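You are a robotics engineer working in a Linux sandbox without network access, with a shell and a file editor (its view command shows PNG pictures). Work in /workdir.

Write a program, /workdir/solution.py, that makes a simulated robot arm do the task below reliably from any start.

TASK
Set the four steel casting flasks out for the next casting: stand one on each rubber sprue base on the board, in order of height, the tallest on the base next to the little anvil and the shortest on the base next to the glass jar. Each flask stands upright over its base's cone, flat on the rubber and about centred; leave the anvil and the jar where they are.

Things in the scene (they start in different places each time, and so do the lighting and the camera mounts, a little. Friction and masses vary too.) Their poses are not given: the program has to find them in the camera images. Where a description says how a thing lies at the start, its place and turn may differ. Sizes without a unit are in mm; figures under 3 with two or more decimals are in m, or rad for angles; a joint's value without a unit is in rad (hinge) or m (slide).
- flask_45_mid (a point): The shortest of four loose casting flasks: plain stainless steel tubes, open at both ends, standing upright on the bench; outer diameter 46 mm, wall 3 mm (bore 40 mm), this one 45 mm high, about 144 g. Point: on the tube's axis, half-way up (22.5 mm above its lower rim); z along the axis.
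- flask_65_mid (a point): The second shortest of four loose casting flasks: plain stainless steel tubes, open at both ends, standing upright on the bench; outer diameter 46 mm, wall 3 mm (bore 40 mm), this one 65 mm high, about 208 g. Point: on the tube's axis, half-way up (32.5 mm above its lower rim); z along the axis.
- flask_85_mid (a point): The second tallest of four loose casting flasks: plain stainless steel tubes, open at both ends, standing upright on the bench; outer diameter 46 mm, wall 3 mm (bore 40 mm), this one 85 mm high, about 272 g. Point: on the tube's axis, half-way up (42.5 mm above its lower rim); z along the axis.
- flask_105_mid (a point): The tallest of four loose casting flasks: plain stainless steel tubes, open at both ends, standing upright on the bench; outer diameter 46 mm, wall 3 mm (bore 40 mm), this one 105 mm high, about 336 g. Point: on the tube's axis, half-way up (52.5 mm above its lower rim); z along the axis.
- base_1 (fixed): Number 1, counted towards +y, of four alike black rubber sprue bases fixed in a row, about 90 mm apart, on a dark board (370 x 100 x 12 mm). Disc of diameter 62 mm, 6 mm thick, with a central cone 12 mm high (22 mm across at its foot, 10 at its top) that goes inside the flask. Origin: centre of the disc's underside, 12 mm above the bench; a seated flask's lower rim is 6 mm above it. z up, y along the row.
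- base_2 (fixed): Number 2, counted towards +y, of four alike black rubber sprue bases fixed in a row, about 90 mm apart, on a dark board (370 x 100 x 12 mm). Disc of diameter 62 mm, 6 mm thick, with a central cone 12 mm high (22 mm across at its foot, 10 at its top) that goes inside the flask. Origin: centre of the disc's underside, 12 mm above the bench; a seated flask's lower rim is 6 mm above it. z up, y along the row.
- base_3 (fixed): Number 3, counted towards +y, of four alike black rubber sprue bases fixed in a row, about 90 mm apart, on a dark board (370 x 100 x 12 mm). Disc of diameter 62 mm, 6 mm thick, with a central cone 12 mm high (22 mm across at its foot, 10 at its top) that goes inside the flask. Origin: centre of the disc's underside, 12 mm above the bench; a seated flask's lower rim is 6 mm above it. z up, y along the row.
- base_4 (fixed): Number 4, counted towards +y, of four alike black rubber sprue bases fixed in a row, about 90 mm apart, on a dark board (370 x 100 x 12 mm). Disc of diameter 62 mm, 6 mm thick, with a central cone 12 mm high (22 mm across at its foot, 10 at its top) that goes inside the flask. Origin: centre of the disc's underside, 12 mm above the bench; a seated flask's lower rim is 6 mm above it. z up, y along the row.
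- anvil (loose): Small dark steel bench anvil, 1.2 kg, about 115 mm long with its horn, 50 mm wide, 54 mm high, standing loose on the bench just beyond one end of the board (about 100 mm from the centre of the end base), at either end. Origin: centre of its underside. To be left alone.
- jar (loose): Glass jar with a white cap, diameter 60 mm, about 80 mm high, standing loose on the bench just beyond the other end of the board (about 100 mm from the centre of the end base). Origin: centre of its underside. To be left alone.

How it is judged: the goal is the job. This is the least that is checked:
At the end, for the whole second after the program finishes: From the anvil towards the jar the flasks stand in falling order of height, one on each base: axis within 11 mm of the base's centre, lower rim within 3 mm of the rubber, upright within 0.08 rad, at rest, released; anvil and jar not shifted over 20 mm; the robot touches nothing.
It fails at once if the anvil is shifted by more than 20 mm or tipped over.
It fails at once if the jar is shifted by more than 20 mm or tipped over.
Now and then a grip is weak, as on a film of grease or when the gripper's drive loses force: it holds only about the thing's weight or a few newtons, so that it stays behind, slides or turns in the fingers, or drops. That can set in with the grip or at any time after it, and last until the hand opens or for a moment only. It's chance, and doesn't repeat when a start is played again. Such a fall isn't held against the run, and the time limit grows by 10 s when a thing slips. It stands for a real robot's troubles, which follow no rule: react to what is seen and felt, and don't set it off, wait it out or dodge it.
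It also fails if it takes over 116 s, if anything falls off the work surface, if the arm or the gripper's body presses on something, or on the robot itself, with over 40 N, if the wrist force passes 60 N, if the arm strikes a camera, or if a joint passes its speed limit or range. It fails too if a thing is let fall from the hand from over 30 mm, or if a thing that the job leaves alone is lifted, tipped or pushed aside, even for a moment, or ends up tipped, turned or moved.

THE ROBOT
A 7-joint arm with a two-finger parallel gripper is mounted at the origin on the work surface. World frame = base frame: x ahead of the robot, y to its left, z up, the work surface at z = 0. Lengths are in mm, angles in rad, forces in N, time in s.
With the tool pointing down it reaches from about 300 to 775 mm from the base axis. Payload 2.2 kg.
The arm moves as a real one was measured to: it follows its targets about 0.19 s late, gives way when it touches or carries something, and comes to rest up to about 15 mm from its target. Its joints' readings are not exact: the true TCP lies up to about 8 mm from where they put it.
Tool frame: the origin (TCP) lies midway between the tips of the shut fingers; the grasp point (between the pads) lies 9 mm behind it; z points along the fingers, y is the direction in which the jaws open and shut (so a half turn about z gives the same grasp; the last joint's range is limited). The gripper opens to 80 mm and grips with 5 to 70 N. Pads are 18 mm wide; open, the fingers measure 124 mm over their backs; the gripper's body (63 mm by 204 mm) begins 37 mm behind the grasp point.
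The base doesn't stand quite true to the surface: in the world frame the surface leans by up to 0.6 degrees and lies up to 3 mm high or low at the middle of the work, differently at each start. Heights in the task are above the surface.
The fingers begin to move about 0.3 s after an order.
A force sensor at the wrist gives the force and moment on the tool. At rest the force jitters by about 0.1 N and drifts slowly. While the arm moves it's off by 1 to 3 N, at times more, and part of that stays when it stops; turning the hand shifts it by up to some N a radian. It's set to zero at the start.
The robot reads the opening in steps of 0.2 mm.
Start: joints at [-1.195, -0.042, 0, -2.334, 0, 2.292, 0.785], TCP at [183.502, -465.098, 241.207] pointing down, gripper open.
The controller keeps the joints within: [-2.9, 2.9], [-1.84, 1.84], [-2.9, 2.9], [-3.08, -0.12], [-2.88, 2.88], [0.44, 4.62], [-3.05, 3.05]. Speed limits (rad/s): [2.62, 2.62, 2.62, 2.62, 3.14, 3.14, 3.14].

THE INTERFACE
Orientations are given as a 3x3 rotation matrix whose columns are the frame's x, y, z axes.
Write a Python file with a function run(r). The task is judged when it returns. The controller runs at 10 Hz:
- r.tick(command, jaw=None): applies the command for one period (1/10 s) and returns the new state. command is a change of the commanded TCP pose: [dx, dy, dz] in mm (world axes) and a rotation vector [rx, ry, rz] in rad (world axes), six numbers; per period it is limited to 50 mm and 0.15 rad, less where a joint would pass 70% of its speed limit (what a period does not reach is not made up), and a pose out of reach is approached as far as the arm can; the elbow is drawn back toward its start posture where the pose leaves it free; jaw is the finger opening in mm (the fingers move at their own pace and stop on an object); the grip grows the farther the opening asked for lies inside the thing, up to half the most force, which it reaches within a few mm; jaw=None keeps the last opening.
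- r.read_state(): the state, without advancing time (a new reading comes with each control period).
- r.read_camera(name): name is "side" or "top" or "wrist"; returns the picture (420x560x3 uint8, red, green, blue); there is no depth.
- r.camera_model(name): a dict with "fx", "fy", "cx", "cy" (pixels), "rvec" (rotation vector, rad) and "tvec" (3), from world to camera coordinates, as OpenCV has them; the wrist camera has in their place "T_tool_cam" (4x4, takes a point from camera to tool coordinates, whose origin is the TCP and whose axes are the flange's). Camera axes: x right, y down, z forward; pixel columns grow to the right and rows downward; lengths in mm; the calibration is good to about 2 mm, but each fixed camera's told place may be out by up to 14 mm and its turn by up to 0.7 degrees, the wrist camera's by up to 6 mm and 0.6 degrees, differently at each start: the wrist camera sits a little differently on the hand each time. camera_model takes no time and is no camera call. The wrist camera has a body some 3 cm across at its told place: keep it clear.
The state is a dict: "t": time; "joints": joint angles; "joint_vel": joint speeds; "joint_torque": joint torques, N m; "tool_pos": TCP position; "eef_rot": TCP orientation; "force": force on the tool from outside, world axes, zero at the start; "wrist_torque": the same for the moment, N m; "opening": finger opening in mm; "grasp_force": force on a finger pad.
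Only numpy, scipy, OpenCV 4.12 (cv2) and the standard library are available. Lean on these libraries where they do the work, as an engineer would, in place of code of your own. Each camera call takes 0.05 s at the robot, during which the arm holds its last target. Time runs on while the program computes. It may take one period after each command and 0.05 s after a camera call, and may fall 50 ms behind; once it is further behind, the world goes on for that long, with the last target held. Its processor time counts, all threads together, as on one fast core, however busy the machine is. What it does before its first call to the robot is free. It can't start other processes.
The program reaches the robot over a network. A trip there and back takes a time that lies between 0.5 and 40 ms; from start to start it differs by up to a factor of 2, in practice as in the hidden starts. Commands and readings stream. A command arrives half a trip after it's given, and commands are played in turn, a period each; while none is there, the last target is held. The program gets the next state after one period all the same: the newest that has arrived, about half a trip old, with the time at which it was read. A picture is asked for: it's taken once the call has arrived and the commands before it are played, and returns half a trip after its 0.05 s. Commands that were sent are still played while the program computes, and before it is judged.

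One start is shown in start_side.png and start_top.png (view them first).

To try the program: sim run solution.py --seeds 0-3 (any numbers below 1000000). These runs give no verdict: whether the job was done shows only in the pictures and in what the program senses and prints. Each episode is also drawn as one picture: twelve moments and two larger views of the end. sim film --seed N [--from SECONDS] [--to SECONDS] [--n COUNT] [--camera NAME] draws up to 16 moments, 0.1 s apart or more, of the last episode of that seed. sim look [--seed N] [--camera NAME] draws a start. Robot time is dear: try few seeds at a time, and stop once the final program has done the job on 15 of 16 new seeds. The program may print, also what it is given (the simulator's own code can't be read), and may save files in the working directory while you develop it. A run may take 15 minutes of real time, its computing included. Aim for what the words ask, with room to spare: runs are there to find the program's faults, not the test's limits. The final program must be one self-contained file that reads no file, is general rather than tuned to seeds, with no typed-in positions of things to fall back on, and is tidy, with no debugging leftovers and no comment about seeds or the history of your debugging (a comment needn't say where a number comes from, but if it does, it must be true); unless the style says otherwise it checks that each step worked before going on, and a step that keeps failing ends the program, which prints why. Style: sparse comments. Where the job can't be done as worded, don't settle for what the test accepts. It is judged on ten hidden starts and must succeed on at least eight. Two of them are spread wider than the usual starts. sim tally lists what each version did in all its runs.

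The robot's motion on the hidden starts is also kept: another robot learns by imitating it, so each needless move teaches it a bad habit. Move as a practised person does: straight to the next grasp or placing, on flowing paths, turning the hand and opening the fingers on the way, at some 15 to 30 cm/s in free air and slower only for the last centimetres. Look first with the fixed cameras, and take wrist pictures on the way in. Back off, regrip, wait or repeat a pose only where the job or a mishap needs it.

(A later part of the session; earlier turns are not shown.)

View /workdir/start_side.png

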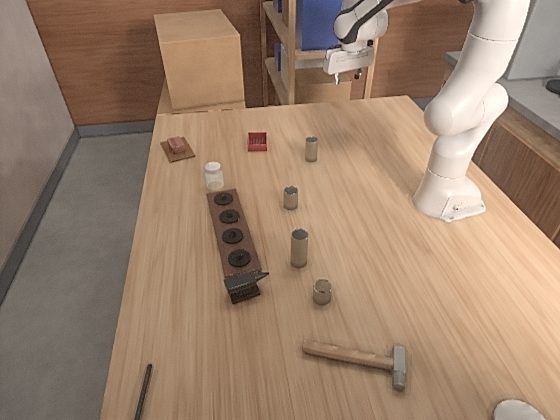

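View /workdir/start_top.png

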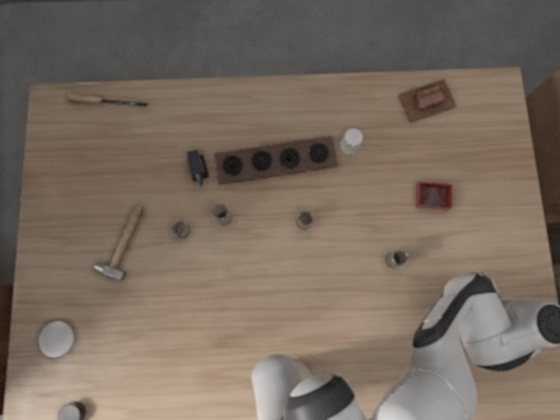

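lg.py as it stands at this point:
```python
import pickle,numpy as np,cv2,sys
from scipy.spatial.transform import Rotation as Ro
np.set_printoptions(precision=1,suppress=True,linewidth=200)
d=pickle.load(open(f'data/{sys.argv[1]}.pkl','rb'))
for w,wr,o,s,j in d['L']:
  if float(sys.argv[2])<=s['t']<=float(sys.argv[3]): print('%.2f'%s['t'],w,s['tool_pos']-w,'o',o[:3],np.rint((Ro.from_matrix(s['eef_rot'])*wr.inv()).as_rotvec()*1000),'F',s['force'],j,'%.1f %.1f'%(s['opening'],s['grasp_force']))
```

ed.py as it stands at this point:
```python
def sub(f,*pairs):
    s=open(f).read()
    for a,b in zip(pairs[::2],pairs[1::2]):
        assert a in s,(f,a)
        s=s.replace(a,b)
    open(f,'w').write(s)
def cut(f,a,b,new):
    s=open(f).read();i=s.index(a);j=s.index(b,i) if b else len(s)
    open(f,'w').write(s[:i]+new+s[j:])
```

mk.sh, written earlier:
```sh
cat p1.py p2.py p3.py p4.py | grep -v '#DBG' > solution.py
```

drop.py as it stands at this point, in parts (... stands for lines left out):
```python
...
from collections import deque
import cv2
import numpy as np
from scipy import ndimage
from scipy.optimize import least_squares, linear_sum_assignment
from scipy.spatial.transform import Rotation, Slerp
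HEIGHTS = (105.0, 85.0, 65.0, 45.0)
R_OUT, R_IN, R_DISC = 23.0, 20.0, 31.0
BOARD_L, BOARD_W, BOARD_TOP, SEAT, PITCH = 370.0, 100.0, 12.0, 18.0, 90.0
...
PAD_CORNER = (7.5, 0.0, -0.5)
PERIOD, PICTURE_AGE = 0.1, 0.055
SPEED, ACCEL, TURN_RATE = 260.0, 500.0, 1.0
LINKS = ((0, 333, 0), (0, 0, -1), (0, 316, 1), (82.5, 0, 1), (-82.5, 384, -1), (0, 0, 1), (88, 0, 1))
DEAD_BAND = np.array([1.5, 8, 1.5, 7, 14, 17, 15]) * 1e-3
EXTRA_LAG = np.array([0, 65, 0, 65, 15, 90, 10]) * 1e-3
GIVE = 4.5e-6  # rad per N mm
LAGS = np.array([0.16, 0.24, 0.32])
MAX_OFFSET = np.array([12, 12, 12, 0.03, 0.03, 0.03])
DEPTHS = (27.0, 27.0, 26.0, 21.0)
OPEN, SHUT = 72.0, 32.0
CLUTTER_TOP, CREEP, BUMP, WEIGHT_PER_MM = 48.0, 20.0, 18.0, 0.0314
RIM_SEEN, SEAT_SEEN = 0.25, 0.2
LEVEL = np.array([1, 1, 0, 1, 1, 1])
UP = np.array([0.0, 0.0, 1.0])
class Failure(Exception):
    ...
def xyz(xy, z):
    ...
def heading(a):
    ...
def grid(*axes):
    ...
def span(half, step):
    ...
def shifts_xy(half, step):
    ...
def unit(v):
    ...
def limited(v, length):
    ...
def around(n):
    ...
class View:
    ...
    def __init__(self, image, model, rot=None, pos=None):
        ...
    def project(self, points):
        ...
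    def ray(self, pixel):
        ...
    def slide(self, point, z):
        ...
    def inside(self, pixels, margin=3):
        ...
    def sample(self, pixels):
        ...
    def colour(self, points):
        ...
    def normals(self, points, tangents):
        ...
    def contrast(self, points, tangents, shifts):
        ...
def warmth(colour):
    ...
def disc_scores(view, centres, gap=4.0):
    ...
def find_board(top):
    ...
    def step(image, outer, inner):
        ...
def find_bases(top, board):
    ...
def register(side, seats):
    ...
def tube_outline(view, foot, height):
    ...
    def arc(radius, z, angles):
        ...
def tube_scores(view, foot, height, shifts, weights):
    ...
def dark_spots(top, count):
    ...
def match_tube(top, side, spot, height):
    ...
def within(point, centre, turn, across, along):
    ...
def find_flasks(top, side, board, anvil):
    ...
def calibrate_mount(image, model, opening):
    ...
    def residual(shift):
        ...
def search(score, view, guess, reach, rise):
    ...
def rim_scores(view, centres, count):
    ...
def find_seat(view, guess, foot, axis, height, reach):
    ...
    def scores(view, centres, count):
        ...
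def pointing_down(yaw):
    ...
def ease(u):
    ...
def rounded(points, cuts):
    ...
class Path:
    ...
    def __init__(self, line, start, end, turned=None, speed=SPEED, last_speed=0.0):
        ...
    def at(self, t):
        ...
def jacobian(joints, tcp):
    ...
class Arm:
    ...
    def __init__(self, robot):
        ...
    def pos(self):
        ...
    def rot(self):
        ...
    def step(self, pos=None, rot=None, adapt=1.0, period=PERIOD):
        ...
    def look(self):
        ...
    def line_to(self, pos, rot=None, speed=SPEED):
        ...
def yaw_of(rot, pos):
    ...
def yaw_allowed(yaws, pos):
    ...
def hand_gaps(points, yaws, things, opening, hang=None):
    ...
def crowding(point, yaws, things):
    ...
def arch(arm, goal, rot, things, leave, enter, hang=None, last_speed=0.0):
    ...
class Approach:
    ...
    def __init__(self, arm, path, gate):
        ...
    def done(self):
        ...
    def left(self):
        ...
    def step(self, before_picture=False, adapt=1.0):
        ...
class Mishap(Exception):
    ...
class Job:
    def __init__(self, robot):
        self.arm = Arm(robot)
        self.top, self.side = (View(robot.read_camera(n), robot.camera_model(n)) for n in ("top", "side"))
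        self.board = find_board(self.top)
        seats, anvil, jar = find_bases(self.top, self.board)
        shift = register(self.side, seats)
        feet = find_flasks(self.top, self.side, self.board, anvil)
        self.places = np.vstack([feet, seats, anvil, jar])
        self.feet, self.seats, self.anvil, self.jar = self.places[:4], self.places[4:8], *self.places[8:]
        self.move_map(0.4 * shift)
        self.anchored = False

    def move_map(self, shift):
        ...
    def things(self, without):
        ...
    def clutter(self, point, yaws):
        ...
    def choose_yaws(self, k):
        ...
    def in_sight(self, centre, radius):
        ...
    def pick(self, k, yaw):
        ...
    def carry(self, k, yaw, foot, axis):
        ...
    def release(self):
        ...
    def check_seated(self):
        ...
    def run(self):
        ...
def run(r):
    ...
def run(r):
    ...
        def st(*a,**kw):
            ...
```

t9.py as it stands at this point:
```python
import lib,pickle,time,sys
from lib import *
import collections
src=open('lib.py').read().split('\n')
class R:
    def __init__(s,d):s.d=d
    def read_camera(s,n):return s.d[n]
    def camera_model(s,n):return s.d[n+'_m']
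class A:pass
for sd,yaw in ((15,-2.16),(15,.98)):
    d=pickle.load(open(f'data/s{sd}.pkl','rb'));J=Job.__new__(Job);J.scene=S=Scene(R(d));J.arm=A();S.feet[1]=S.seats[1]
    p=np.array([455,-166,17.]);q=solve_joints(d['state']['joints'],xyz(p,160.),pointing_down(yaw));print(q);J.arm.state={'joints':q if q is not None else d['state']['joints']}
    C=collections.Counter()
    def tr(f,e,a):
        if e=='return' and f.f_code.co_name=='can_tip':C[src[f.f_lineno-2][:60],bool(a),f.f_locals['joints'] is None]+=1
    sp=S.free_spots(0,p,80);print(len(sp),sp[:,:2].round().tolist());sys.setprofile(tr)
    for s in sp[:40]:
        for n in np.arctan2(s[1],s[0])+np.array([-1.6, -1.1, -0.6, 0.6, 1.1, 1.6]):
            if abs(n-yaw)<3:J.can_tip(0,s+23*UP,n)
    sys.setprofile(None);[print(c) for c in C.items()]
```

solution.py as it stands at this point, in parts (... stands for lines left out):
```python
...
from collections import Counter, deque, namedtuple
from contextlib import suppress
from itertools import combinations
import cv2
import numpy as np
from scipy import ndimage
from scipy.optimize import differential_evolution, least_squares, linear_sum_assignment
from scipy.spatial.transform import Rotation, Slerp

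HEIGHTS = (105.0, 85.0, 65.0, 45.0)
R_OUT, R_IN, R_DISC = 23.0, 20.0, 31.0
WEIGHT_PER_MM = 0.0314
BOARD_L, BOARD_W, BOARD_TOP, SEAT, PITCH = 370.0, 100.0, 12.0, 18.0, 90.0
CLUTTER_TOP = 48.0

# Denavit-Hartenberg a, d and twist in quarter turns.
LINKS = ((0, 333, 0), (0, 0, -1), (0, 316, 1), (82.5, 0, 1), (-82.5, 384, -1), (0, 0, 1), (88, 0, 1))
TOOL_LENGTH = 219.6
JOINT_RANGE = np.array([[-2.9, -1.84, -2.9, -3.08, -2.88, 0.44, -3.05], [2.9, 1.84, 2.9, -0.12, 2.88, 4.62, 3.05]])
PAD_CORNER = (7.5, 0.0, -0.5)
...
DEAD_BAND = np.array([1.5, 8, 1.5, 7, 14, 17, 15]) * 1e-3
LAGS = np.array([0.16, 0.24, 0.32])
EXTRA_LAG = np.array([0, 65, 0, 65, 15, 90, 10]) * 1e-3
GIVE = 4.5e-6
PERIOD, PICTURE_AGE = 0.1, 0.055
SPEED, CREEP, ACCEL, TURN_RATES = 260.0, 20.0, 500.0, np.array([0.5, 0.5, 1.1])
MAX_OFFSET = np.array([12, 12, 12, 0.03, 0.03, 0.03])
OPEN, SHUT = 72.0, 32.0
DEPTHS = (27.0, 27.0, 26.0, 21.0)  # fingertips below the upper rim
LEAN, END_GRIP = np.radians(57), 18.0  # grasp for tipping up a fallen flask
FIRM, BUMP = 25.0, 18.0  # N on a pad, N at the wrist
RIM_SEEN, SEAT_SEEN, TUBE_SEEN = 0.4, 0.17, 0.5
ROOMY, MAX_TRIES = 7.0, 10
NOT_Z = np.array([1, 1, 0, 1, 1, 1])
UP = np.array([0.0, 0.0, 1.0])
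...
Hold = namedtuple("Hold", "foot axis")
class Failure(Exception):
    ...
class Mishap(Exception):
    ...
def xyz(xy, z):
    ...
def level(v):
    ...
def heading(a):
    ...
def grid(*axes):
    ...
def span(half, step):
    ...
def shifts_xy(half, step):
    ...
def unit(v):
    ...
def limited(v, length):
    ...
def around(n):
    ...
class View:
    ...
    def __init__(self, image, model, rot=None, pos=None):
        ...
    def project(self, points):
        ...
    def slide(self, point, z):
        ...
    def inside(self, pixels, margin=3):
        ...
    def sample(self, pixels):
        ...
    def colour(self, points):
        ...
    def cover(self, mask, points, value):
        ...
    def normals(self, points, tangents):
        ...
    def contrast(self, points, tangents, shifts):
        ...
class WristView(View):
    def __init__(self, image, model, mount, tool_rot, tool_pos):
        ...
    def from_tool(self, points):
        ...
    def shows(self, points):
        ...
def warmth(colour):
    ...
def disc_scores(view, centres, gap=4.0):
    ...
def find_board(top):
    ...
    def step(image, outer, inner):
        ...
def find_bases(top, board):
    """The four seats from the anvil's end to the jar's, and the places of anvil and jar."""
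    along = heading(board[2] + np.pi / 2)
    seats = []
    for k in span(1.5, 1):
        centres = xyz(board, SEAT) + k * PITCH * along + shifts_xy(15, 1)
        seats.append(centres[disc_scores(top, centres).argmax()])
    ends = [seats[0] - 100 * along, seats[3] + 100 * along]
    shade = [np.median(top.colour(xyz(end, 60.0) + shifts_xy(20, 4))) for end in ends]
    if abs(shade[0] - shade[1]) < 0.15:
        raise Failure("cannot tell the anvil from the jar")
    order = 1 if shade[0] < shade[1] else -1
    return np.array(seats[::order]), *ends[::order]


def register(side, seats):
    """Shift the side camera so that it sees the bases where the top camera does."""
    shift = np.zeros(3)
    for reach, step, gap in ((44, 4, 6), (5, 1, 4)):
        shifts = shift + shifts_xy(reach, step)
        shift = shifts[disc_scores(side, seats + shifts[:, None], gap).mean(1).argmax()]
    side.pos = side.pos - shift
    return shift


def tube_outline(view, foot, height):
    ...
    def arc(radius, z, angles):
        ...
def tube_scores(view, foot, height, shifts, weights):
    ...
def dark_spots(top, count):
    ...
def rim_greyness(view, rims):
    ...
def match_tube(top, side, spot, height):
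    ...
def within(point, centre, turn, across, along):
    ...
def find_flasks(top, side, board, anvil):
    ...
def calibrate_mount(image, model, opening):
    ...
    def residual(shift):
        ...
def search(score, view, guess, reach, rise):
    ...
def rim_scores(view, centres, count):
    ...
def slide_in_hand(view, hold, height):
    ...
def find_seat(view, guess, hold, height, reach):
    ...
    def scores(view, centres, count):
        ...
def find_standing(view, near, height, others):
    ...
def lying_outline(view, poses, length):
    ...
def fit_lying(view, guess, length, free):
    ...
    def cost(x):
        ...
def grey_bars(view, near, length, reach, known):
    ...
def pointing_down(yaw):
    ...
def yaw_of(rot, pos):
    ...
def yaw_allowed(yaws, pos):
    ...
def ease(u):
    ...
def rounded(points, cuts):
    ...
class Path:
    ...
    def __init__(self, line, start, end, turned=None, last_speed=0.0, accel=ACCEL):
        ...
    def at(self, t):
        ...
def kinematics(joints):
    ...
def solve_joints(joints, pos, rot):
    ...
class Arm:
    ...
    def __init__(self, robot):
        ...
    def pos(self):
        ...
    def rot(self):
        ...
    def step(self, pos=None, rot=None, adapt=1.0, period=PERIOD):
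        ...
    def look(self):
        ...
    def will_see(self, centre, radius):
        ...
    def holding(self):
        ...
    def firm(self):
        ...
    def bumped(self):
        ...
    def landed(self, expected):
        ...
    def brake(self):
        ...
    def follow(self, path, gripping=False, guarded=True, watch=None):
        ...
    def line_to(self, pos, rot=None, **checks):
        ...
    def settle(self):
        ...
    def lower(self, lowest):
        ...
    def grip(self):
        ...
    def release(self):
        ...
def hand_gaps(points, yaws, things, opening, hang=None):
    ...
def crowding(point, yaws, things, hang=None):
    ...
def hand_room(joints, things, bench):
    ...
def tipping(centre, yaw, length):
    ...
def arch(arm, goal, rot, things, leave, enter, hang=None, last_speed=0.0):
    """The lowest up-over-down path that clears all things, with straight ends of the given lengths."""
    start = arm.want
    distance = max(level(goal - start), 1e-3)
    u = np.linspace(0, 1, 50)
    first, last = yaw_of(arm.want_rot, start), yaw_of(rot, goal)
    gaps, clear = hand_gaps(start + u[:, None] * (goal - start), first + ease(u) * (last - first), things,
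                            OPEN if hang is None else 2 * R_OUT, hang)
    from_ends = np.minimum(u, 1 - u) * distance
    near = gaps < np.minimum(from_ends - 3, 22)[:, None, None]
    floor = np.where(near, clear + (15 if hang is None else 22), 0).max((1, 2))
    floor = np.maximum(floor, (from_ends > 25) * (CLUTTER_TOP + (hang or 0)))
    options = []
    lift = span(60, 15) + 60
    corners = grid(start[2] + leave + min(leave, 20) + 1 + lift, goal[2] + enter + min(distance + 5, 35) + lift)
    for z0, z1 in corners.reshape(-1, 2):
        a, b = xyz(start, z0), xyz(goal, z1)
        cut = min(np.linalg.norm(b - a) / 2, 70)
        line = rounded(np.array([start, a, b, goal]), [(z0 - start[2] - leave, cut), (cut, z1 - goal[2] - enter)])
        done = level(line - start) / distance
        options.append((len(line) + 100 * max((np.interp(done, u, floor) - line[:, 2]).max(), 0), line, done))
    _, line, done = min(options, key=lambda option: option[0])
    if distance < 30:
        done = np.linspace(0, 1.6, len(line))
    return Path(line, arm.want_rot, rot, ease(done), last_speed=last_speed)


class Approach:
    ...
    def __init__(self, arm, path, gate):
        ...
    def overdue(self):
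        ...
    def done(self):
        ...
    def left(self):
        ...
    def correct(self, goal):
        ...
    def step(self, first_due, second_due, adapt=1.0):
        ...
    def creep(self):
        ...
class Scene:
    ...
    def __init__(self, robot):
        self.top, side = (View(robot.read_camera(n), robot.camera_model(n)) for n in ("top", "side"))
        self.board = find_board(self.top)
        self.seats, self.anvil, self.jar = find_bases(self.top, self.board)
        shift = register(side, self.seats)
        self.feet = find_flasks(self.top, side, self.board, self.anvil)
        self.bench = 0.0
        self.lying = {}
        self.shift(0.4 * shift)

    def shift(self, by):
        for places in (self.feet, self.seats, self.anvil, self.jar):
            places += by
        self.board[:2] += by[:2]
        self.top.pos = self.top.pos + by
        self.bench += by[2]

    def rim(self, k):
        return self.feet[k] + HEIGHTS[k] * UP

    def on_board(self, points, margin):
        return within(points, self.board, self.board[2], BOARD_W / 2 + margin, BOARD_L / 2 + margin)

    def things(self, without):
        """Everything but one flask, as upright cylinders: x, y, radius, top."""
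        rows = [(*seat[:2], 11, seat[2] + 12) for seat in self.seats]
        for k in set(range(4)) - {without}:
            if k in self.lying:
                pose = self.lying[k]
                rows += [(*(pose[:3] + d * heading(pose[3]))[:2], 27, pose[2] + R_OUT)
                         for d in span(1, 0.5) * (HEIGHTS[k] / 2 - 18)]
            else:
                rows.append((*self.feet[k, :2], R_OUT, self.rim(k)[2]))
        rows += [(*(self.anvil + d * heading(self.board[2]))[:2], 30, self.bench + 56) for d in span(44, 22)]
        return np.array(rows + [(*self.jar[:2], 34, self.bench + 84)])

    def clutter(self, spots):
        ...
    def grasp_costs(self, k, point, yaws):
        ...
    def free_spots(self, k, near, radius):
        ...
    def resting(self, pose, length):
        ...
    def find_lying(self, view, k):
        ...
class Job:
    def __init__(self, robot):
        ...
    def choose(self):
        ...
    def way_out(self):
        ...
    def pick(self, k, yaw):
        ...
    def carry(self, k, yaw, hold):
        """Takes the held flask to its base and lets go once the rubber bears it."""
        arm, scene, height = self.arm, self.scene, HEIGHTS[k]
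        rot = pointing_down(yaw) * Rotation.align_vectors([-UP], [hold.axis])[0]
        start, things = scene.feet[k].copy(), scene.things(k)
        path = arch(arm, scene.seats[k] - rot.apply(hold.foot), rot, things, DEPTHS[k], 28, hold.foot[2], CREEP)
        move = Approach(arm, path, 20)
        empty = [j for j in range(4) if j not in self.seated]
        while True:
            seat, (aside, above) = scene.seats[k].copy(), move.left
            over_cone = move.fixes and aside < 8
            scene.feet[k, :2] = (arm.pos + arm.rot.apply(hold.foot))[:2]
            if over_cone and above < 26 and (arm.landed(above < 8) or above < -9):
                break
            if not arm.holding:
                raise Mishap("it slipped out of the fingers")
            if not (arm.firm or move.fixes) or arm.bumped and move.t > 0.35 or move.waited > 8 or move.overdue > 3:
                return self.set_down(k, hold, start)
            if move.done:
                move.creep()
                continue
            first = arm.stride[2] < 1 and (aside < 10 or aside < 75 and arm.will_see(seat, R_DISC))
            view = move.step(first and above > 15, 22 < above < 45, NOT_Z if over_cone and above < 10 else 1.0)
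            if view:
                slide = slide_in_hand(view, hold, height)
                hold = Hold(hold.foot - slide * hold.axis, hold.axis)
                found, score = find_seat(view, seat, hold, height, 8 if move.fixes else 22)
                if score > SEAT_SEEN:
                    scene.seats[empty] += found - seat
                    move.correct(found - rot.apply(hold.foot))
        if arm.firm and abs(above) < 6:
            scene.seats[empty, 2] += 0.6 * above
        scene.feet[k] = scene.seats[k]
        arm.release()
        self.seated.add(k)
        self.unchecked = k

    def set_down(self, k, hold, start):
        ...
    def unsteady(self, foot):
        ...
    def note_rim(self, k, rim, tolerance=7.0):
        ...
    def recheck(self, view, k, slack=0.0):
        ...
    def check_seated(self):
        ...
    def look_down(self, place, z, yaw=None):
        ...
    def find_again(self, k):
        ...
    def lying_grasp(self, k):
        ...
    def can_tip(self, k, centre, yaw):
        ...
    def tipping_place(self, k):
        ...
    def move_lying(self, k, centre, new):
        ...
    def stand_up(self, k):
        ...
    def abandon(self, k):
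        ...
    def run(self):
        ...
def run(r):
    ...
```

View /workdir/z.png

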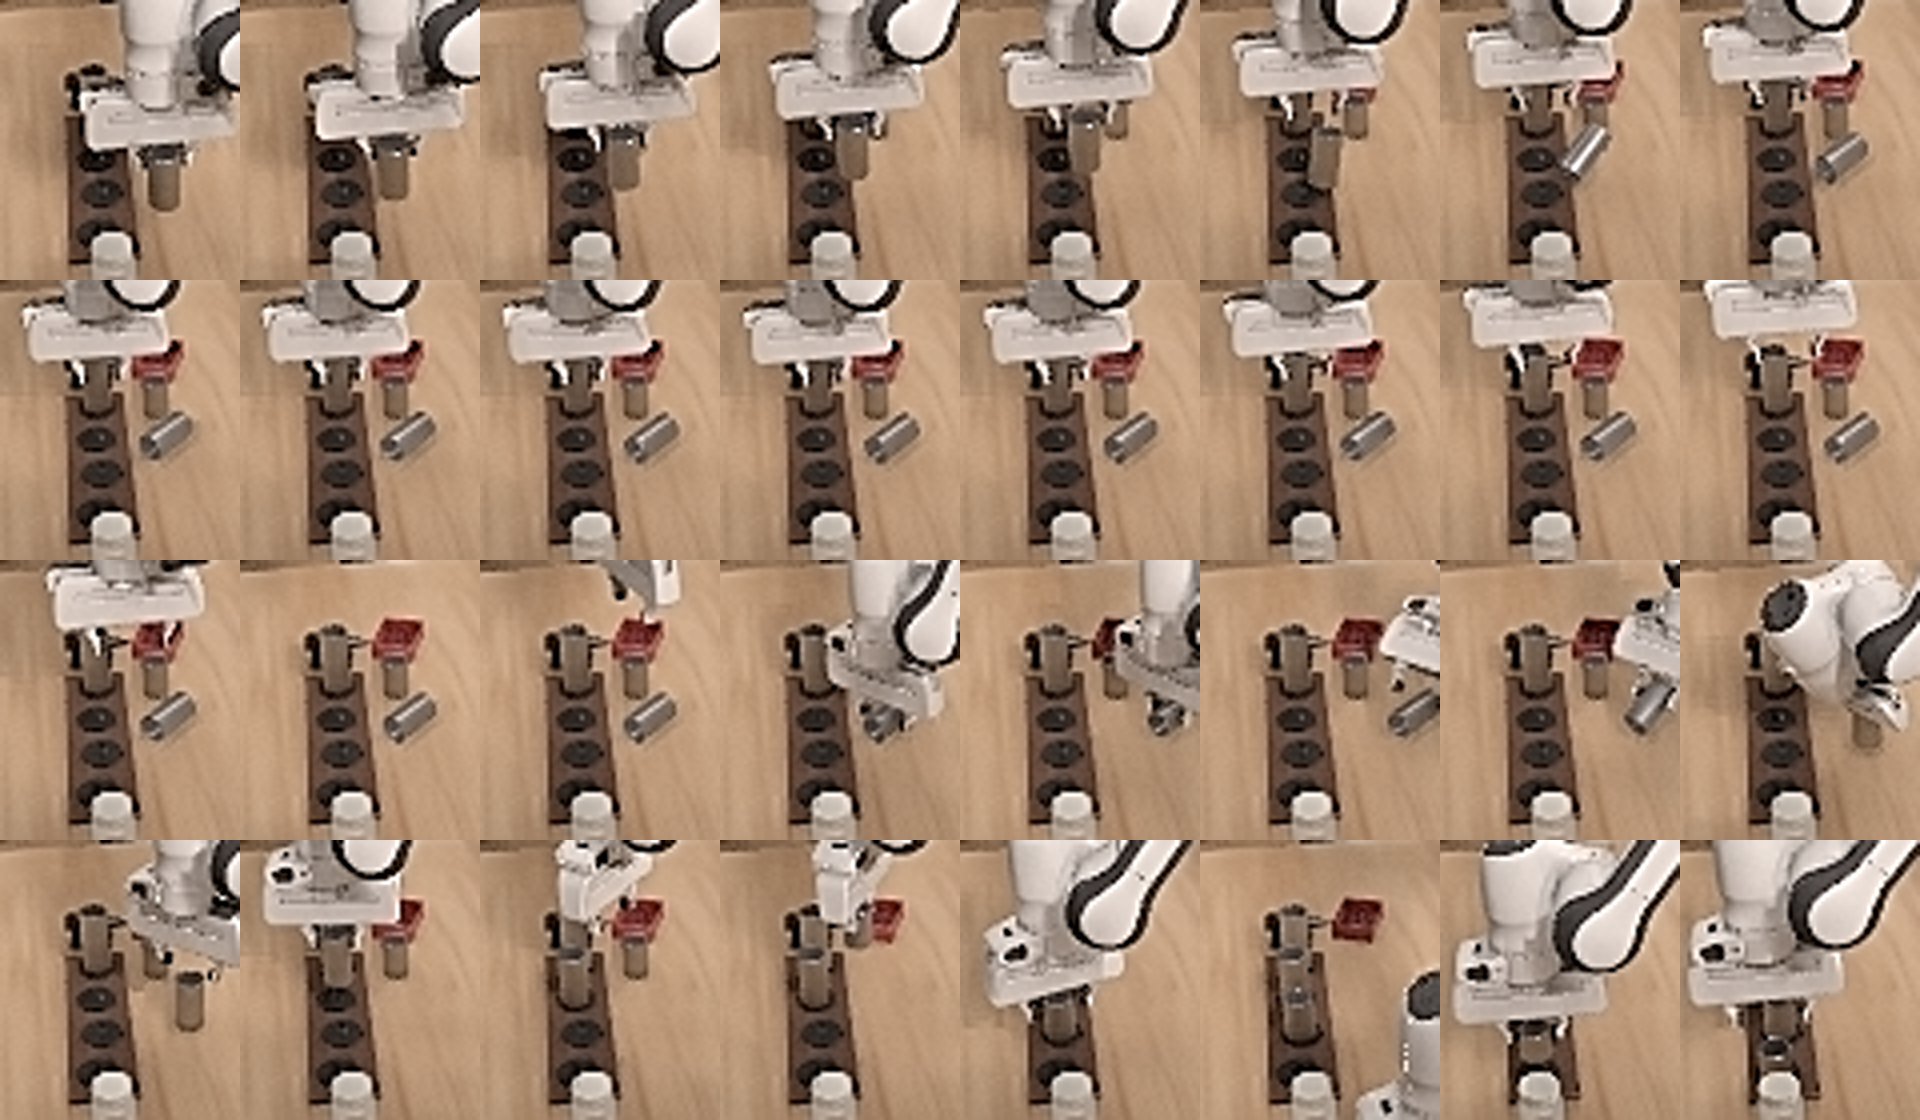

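```bash
cd /workdir; python3 lg.py r17 53.6 57.3; f=$(sim film --seed 17 --from 54.6 --to 56.1 --n 16 --camera side | awk '{print $2}'); python3 -c "
import cv2,numpy as np,pickle
f=cv2.imread('$f');I=[cv2.resize(f[y*225+70:y*225+160,x*300+105:x*300+185],None,fx=3,fy=3,interpolation=cv2.INTER_CUBIC) for y in range(4) for x in range(4)]
cv2.imwrite('z.png',np.vstack([np.hstack(I[:8]),np.hstack(I[8:])]))
from solution import *
class R:
    def __init__(s,d):s.d=d
    def read_camera(s,n):return s.d[n]
    def camera_model(s,n):return s.d[n+'_m']
S=Scene(R(pickle.load(open('data/s17.pkl','rb'))));print(S.feet,S.seats,S.jar,S.anvil)"
```

View /workdir/z.png

```text
53.62 [487.5 238.1  29.5] [ 0.8 -1.2  3.1] o [ 0.8 -1.2  3.1] [ 0. -0. -1.] F [ 0.1 -1.1  0.6] 32.0 68.6 0.0
53.72 [487.5 238.1  29.5] [ 1.1 -1.5  3.1] o [ 1.1 -1.5  3.1] [-0. -1. -1.] F [ 0.1 -1.   0.3] 32.0 59.6 0.0
53.82 [487.5 238.1  29.5] [ 1.  -1.5  2.9] o [ 0. -0.  0.] [-1. -1. -1.] F [-0.8 -1.3  1.2] 32.0 49.6 0.8
53.92 [487.5 238.1  29.5] [ 0.8 -1.1  2.9] o [ 0. -0.  0.] [-1. -1.  0.] F [ 0.3 -2.   1.6] 32.0 45.8 34.9
54.02 [487.5 238.1  32.1] [ 0.8 -1.   0.3] o [ 0.8 -1.   2.9] [-2. -2.  1.] F [-0.2 -1.6  1.7] 32.0 45.8 34.9
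54.12 [487.5 238.1  39.5] [ 1.  -0.9 -7.1] o [ 1.  -0.9  2.6] [-2. -2.  1.] F [-0.2 -1.3 -0.7] 32.0 45.8 34.9
54.22 [487.6 238.   52. ] [  1.   -0.8 -19.1] o [ 1.1 -0.9  1. ] [-2. -2.  1.] F [-0.2 -1.5 -1.2] 32.0 45.8 34.9
54.32 [488.8 235.8  68.1] [ -0.5   1.  -32.1] o [ 0.8 -1.3 -1.5] [-5.  2.  1.] F [ 0.3 -1.4 -3.7] 32.0 45.8 34.9
54.42 [492.2 229.6  81.6] [ -3.1   7.  -35.9] o [ 1.4 -1.1 -2.1] [-8.  5.  0.] F [ 1.1 -0.8 -2.8] 32.0 45.8 34.9
54.52 [498.  219.2  92.1] [ -6.6  17.4 -30.2] o [2.7 0.6 0.4] [-10.   5.  -1.] F [-0.1 -1.4 -1.1] 32.0 45.8 34.9
54.62 [506.1 204.6  99.3] [-10.7  29.7 -19.4] o [4.1 3.  4.3] [-9.  0.  2.] F [-0.5 -1.5 -1.1] 32.0 45.8 34.9
54.72 [516.3 186.3 103.3] [-15.   39.9  -8.8] o [5.1 3.7 7.2] [-6. -5.  7.] F [-1.5 -0.9 -0.2] 32.0 45.8 34.9
54.82 [528.3 164.6 104.5] [-18.9  46.7  -1.2] o [6.1 1.7 7.5] [ -3. -11.  13.] F [ 0.2  0.7 -1.1] 32.0 45.8 34.9
54.92 [540.9 141.9 105.4] [-22.2  49.    0.9] o [ 6.1 -2.   5.2] [ -2. -15.  18.] F [ 0.7 -1.6 -2.2] 32.0 45.8 34.9
55.02 [553.5 119.1 106.4] [-26.9  47.2  -0.9] o [ 2.9 -6.6  1.7] [ -4. -10.  21.] F [-2.4 -3.6 -0.1] 32.0 45.8 34.9
55.12 [566.1  96.4 107.3] [-31.1  45.2  -3.4] o [-0.9 -9.2 -1.2] [-7. -2. 23.] F [ 0.6 -1.7 -0.3] 32.0 45.8 34.9
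55.22 [578.7  73.7 108.2] [-32.8  45.7  -4.4] o [-2.6 -8.9 -2.2] [-9.  2. 24.] F [ 2.8 -0.9 -1.5] 32.0 45.8 34.9
55.32 [591.3  50.9 109.2] [-32.2  48.2  -3.4] o [-1.9 -6.3 -1.2] [-8.  2. 24.] F [ 1.1 -2.  -0.4] 32.0 45.8 34.9
55.42 [602.8  30.2 109.7] [-29.8  49.   -1.3] o [-0.7 -3.5  0.6] [-7.  1. 21.] F [-0.4 -1.2 -1.3] 32.0 45.8 34.9
55.52 [612.2  13.2 108.4] [-26.1  45.2   2.2] o [ 0.1 -1.9  1.9] [-6. -1. 16.] F [-1.2 -2.1 -3. ] 32.0 45.8 34.9
55.62 [619.9  -0.6 104.8] [-21.5  37.6   6.5] o [ 0.6 -2.1  2.1] [-6. -3. 10.] F [ 0.4  0.  -0.5] 32.0 45.8 34.9
55.72 [627.4 -14.2  95.9] [-19.3  31.5  13.2] o [ 0.  -3.4  0.6] [-5. -4.  4.] F [-1.1 -2.5 -1.7] 32.0 45.8 34.9
55.90 [631.2 -18.5  87.4] [-9.5  9.4 12. ] o [-0.8 -3.7 -1.6] [-3. -7. -3.] F [-0.2 -3.2 -1.9] 32.0 45.8 34.9
56.00 [632.4 -19.8  79.1] [-6.4  3.8 14.5] o [-0.9 -2.8 -2.2] [-4. -5. -4.] F [ 0.7 -0.5 -0.8] 32.0 45.8 34.9
56.10 [632.7 -19.8  69.7] [-3.5  1.7 17.4] o [-0.4 -1.5 -3.2] [-5. -4. -4.] F [-0.2 -3.6 -0.7] 32.0 45.8 34.9
56.28 [631.5 -20.2  64.3] [-0.5  2.3  9.3] o [-1.3  1.7 -2.1] [-6. -1. -2.] F [-0.3 -2.3 -1.9] 32.0 45.8 34.9
56.38 [631.1 -20.4  59.8] [-0.8  2.6  8.1] o [-2.2  2.1 -2.2] [-7.  3. -1.] F [ 1.8 -1.5 -1.6] 32.0 45.8 34.9
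56.48 [630.9 -20.5  56.2] [-2.1  2.5  6.3] o [-3.2  2.1 -3.7] [-7.  7. -0.] F [-0.1 -0.8 -1.9] 32.0 45.8 34.9
56.58 [630.8 -20.5  53.1] [-2.8  1.8  4.5] o [-3.3  1.6 -4.2] [-7.  9.  0.] F [-0.9 -1.3 -1.5] 32.0 45.8 34.9
56.68 [630.8 -20.5  50.6] [-2.8  1.   3.4] o [-3.   0.9 -0. ] [-6.  7.  0.] F [-0.2 -1.8 -1.5] 32.0 45.8 34.9
56.78 [630.8 -20.5  49.1] [-2.   0.4  3.1] o [-2.1  0.4 -0. ] [-4.  2. -0.] F [ 0.1 -1.7 -1.3] 32.0 45.8 34.9
56.88 [630.8 -20.5  47.1] [-0.7  0.3  4.6] o [-0.8  0.3 -0. ] [-3. -2. -0.] F [-0.3 -1.2 -0.9] 32.0 45.8 34.9
56.98 [630.8 -20.5  45.1] [0.5 0.5 6. ] o [0.5 0.5 0. ] [-1. -4. -1.] F [-0.2 -1.5 -1. ] 32.0 45.8 34.9
57.08 [630.8 -20.5  43.1] [1.3 0.9 6.8] o [1.3 0.9 0. ] [-1. -5. -0.] F [ 0.2 -1.7 -1.5] 32.0 45.8 34.9
57.18 [630.8 -20.5  41.1] [1.6 1.3 8.4] o [1.6 1.3 0. ] [ 0. -5.  0.] F [-1.8 -1.5  2.3] 32.0 45.8 34.9
57.28 [630.8 -20.5  49.5] [ 1.6  1.2 -0. ] o [1.6 1.2 0. ] [ 1. -5. -0.] F [-1.4 -1.5  2.9] 72.0 45.8 34.9
[[ 467.4831155    22.42600602    0.        ]
 [ 465.28905523  112.34987881    0.        ]
 [ 489.71240107 -277.92001886    0.        ]
 [ 472.97811046  230.82160033    0.        ]] [[ 588.50485913 -290.55707289   18.        ]
 [ 597.90161971 -199.7190243    18.        ]
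 [ 598.29838029 -111.8809757    18.        ]
 [ 613.69514087  -21.04292711   18.        ]] [619.69154152  78.77712688  18.        ] [ 582.50845848 -390.37712688   18.        ]
```

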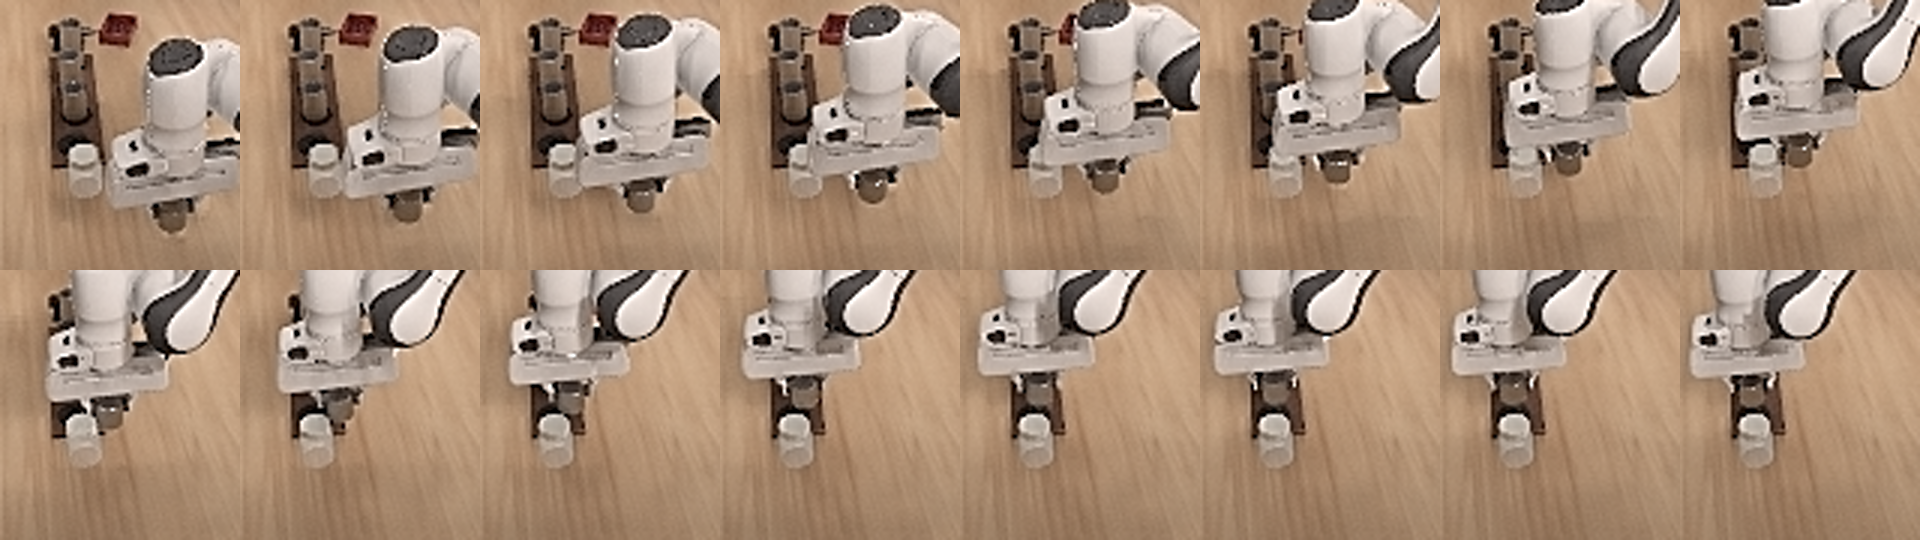

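```bash
cd /workdir; python3 - <<'E'
from ed import *
sub('p1.py',"and the places of anvil and jar","and the rough places of anvil and jar","def register(",'''def find_jar(top, near):
    """The jar, by its white cap, as an upright cylinder with a berth: x, y, radius, top."""
    centres = xyz(near, JAR_TOP) + shifts_xy(50, 2)
    cap = top.colour(centres[:, None] + np.vstack([r * around(12) for r in (12, 27)]))
    best = centres[(cap[..., 2] - warmth(cap)).mean(1).argmax()]
    return np.array([(*best[:2], 31 + BERTH, JAR_TOP + BERTH)])


def find_anvil(top, near, turn):
    """The anvil, by its dark grey patch, as a row of upright cylinders with a berth."""
    patch = grid(span(108, 3), np.arange(-42, 43, 3))
    points = xyz(near, 0.7 * ANVIL_TOP) + patch[..., :1] * heading(turn) + patch[..., 1:] * heading(turn + np.pi / 2)
    tint = warmth(top.colour(points))
    labels, count = ndimage.label(tint < 0.4 * np.percentile(tint, 80))
    if not count:
        raise Failure("the anvil is not to be seen")
    steel = points[labels == 1 + np.bincount(labels.ravel())[1:].argmax()]
    centre = steel.mean(0)
    axis = np.linalg.svd(steel - centre, full_matrices=False)[2][0]
    along = (steel - centre) @ axis
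    return np.array([(*(centre + d * axis)[:2], 27 + BERTH, ANVIL_TOP + BERTH)
                     for d in np.linspace(along.min() + 15, along.max() - 15, 5)])


def register(''',"CLUTTER_TOP = 48.0","ANVIL_TOP, JAR_TOP, CLUTTER_TOP, BERTH = 54.0, 80.0, 50.0, 6.0")
sub('p4.py',"self.seats, self.anvil, self.jar = find_bases(self.top, self.board)\n","self.seats, anvil, jar = find_bases(self.top, self.board)\n        self.keep_off = np.vstack([find_anvil(self.top, anvil, self.board[2]), find_jar(self.top, jar)])\n",
"self.board, self.anvil)","self.board, anvil)",
"""        for places in (self.feet, self.seats, self.anvil, self.jar):
            places += by
        self.board[:2] += by[:2]
""","""        self.feet += by
        self.shift_board(by)
""","    def rim(self, k):","""    def shift_board(self, by):
        self.seats += by
        self.board[:2] += by[:2]
        self.keep_off[:, [0, 1, 3]] += by

    def rim(self, k):""",
"""        rows += [(*(self.anvil + d * heading(self.board[2]))[:2], 30, self.bench + 56) for d in span(44, 22)]
        return np.array(rows + [(*self.jar[:2], 34, self.bench + 84)])""","        return np.vstack([rows, self.keep_off])",
"                    scene.seats[empty] += found - seat\n","""                    if self.seated:
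                        scene.seats[empty] += found - seat
                    else:
                        scene.shift_board(found - seat)
""","from_ends - 3, 22)","from_ends - 3, 26)")
E
bash mk.sh; python3 -m pyflakes solution.py; cat > t11.py <<'E'
from solution import *
import pickle
class R:
    def __init__(s,d):s.d=d
    def read_camera(s,n):return s.d[n]
    def camera_model(s,n):return s.d[n+'_m']
class A:pass
I=[];W=[]
for sd in range(60):
    d=pickle.load(open(f'data/s{sd}.pkl','rb'));J=Job.__new__(Job);J.scene=S=Scene(R(d));im=cv2.resize(d['top'][:,:,::-1],None,fx=2,fy=2)
    for x,y,r,t in S.keep_off:
        for q in S.top.project(np.array([x,y,t-BERTH-(10 if t<70 else 0)])+r*around(20)):cv2.circle(im,tuple(np.rint(q*2+.5).astype(int)),0,(0,255,0),-1)
    I.append(np.hstack([cv2.getRectSubPix(im,(90,120),tuple(2*S.top.project(xyz(c,60.)))) for c in S.keep_off[[2,5]]]))
    J.arm=a=A();a.want=d['state']['tool_pos'];a.want_rot=Rotation.from_matrix(d['state']['eef_rot']);J.seated=set();J.put_off=set();o=[];g1=g2=99;T=0
    for _ in range(4):
        k,take,put=J.choose();hang=HEIGHTS[k]-DEPTHS[k];th=S.things(k);o.append(k)
        for goal,y,lv,en,h in ((S.feet[k]+hang*UP,take,J.way_out(),DEPTHS[k]+25,None),(S.seats[k]+hang*UP,put,DEPTHS[k],28,hang)):
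            P=arch(a,goal,pointing_down(y),th,lv,en,h);T+=P.times[-1];ys=yaw_of(a.want_rot,a.want)+P.turned*P.spin[2]
            g,c=hand_gaps(P.line,ys,th,OPEN if h is None else 46,h);g=np.maximum(g,P.line[:,2,None,None]-c).min((0,1))
            g1=min(g1,g[-6:].min()+BERTH);g2=min(g2,g[4:-6][level(th[4:-6,:3]-a.want)>5].min());a.want,a.want_rot=goal,pointing_down(y)
        S.feet[k]=S.seats[k];J.seated.add(k)
    W.append((g1,g2,T))
    if min(g1,g2)<14 or o!=[0,1,2,3]:print(sd,o,round(g1),round(g2))
print(np.min(W,0),np.mean(W,0))
cv2.imwrite('z.png',np.vstack([np.hstack(I[i:i+10]) for i in range(0,60,10)]))
E
python3 t11.py
```

View /workdir/z.png

```text
0 [0, 1, 2, 3] 30 7
1 [0, 1, 2, 3] 16 -3
2 [0, 1, 2, 3] 34 1
3 [0, 1, 2, 3] 24 4
4 [0, 1, 2, 3] 43 13
5 [0, 1, 2, 3] 13 5
6 [0, 1, 2, 3] 37 2
7 [0, 1, 2, 3] 40 -3
8 [0, 1, 2, 3] 24 -5
9 [0, 1, 2, 3] 31 -3
10 [0, 1, 2, 3] 14 -5
11 [0, 1, 2, 3] 13 12
12 [0, 1, 2, 3] 31 2
13 [0, 1, 2, 3] -1 0
14 [0, 1, 2, 3] 12 0
17 [0, 1, 2, 3] -3 2
18 [0, 1, 2, 3] 17 4
19 [0, 1, 2, 3] 16 -6
21 [0, 1, 2, 3] 38 -6
22 [0, 1, 2, 3] 24 8
24 [0, 1, 2, 3] 16 3
25 [0, 1, 2, 3] 30 -1
26 [0, 1, 2, 3] -1 29
27 [0, 1, 2, 3] 27 8
28 [0, 1, 2, 3] 34 10
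30 [0, 1, 2, 3] 38 -1
31 [0, 1, 2, 3] 24 -1
32 [0, 1, 2, 3] 25 -2
33 [0, 1, 2, 3] 39 8
34 [0, 1, 2, 3] 34 -3
35 [0, 1, 2, 3] 22 4
36 [0, 1, 2, 3] 47 5
37 [0, 1, 2, 3] 34 13
38 [0, 1, 2, 3] 38 -5
39 [0, 1, 2, 3] 41 -5
41 [0, 1, 2, 3] 34 3
42 [0, 1, 2, 3] 21 6
43 [0, 1, 2, 3] 38 13
44 [0, 1, 2, 3] 0 11
45 [0, 1, 2, 3] 34 3
46 [0, 1, 2, 3] 40 -3
47 [0, 1, 2, 3] 25 -4
48 [0, 1, 2, 3] 2 -6
49 [0, 1, 2, 3] 31 8
50 [0, 1, 2, 3] 38 9
51 [0, 1, 2, 3] 37 8
52 [0, 1, 2, 3] 25 7
53 [0, 1, 2, 3] 40 -1
54 [0, 1, 2, 3] 31 10
55 [0, 1, 2, 3] 25 -4
56 [0, 1, 2, 3] 9 -4
57 [0, 1, 2, 3] 30 5
58 [0, 1, 2, 3] 30 -3
59 [0, 1, 2, 3] 16 10
[-3.09034211 -6.3137564  18.48102885] [26.56163517  4.26262811 21.04281795]
```

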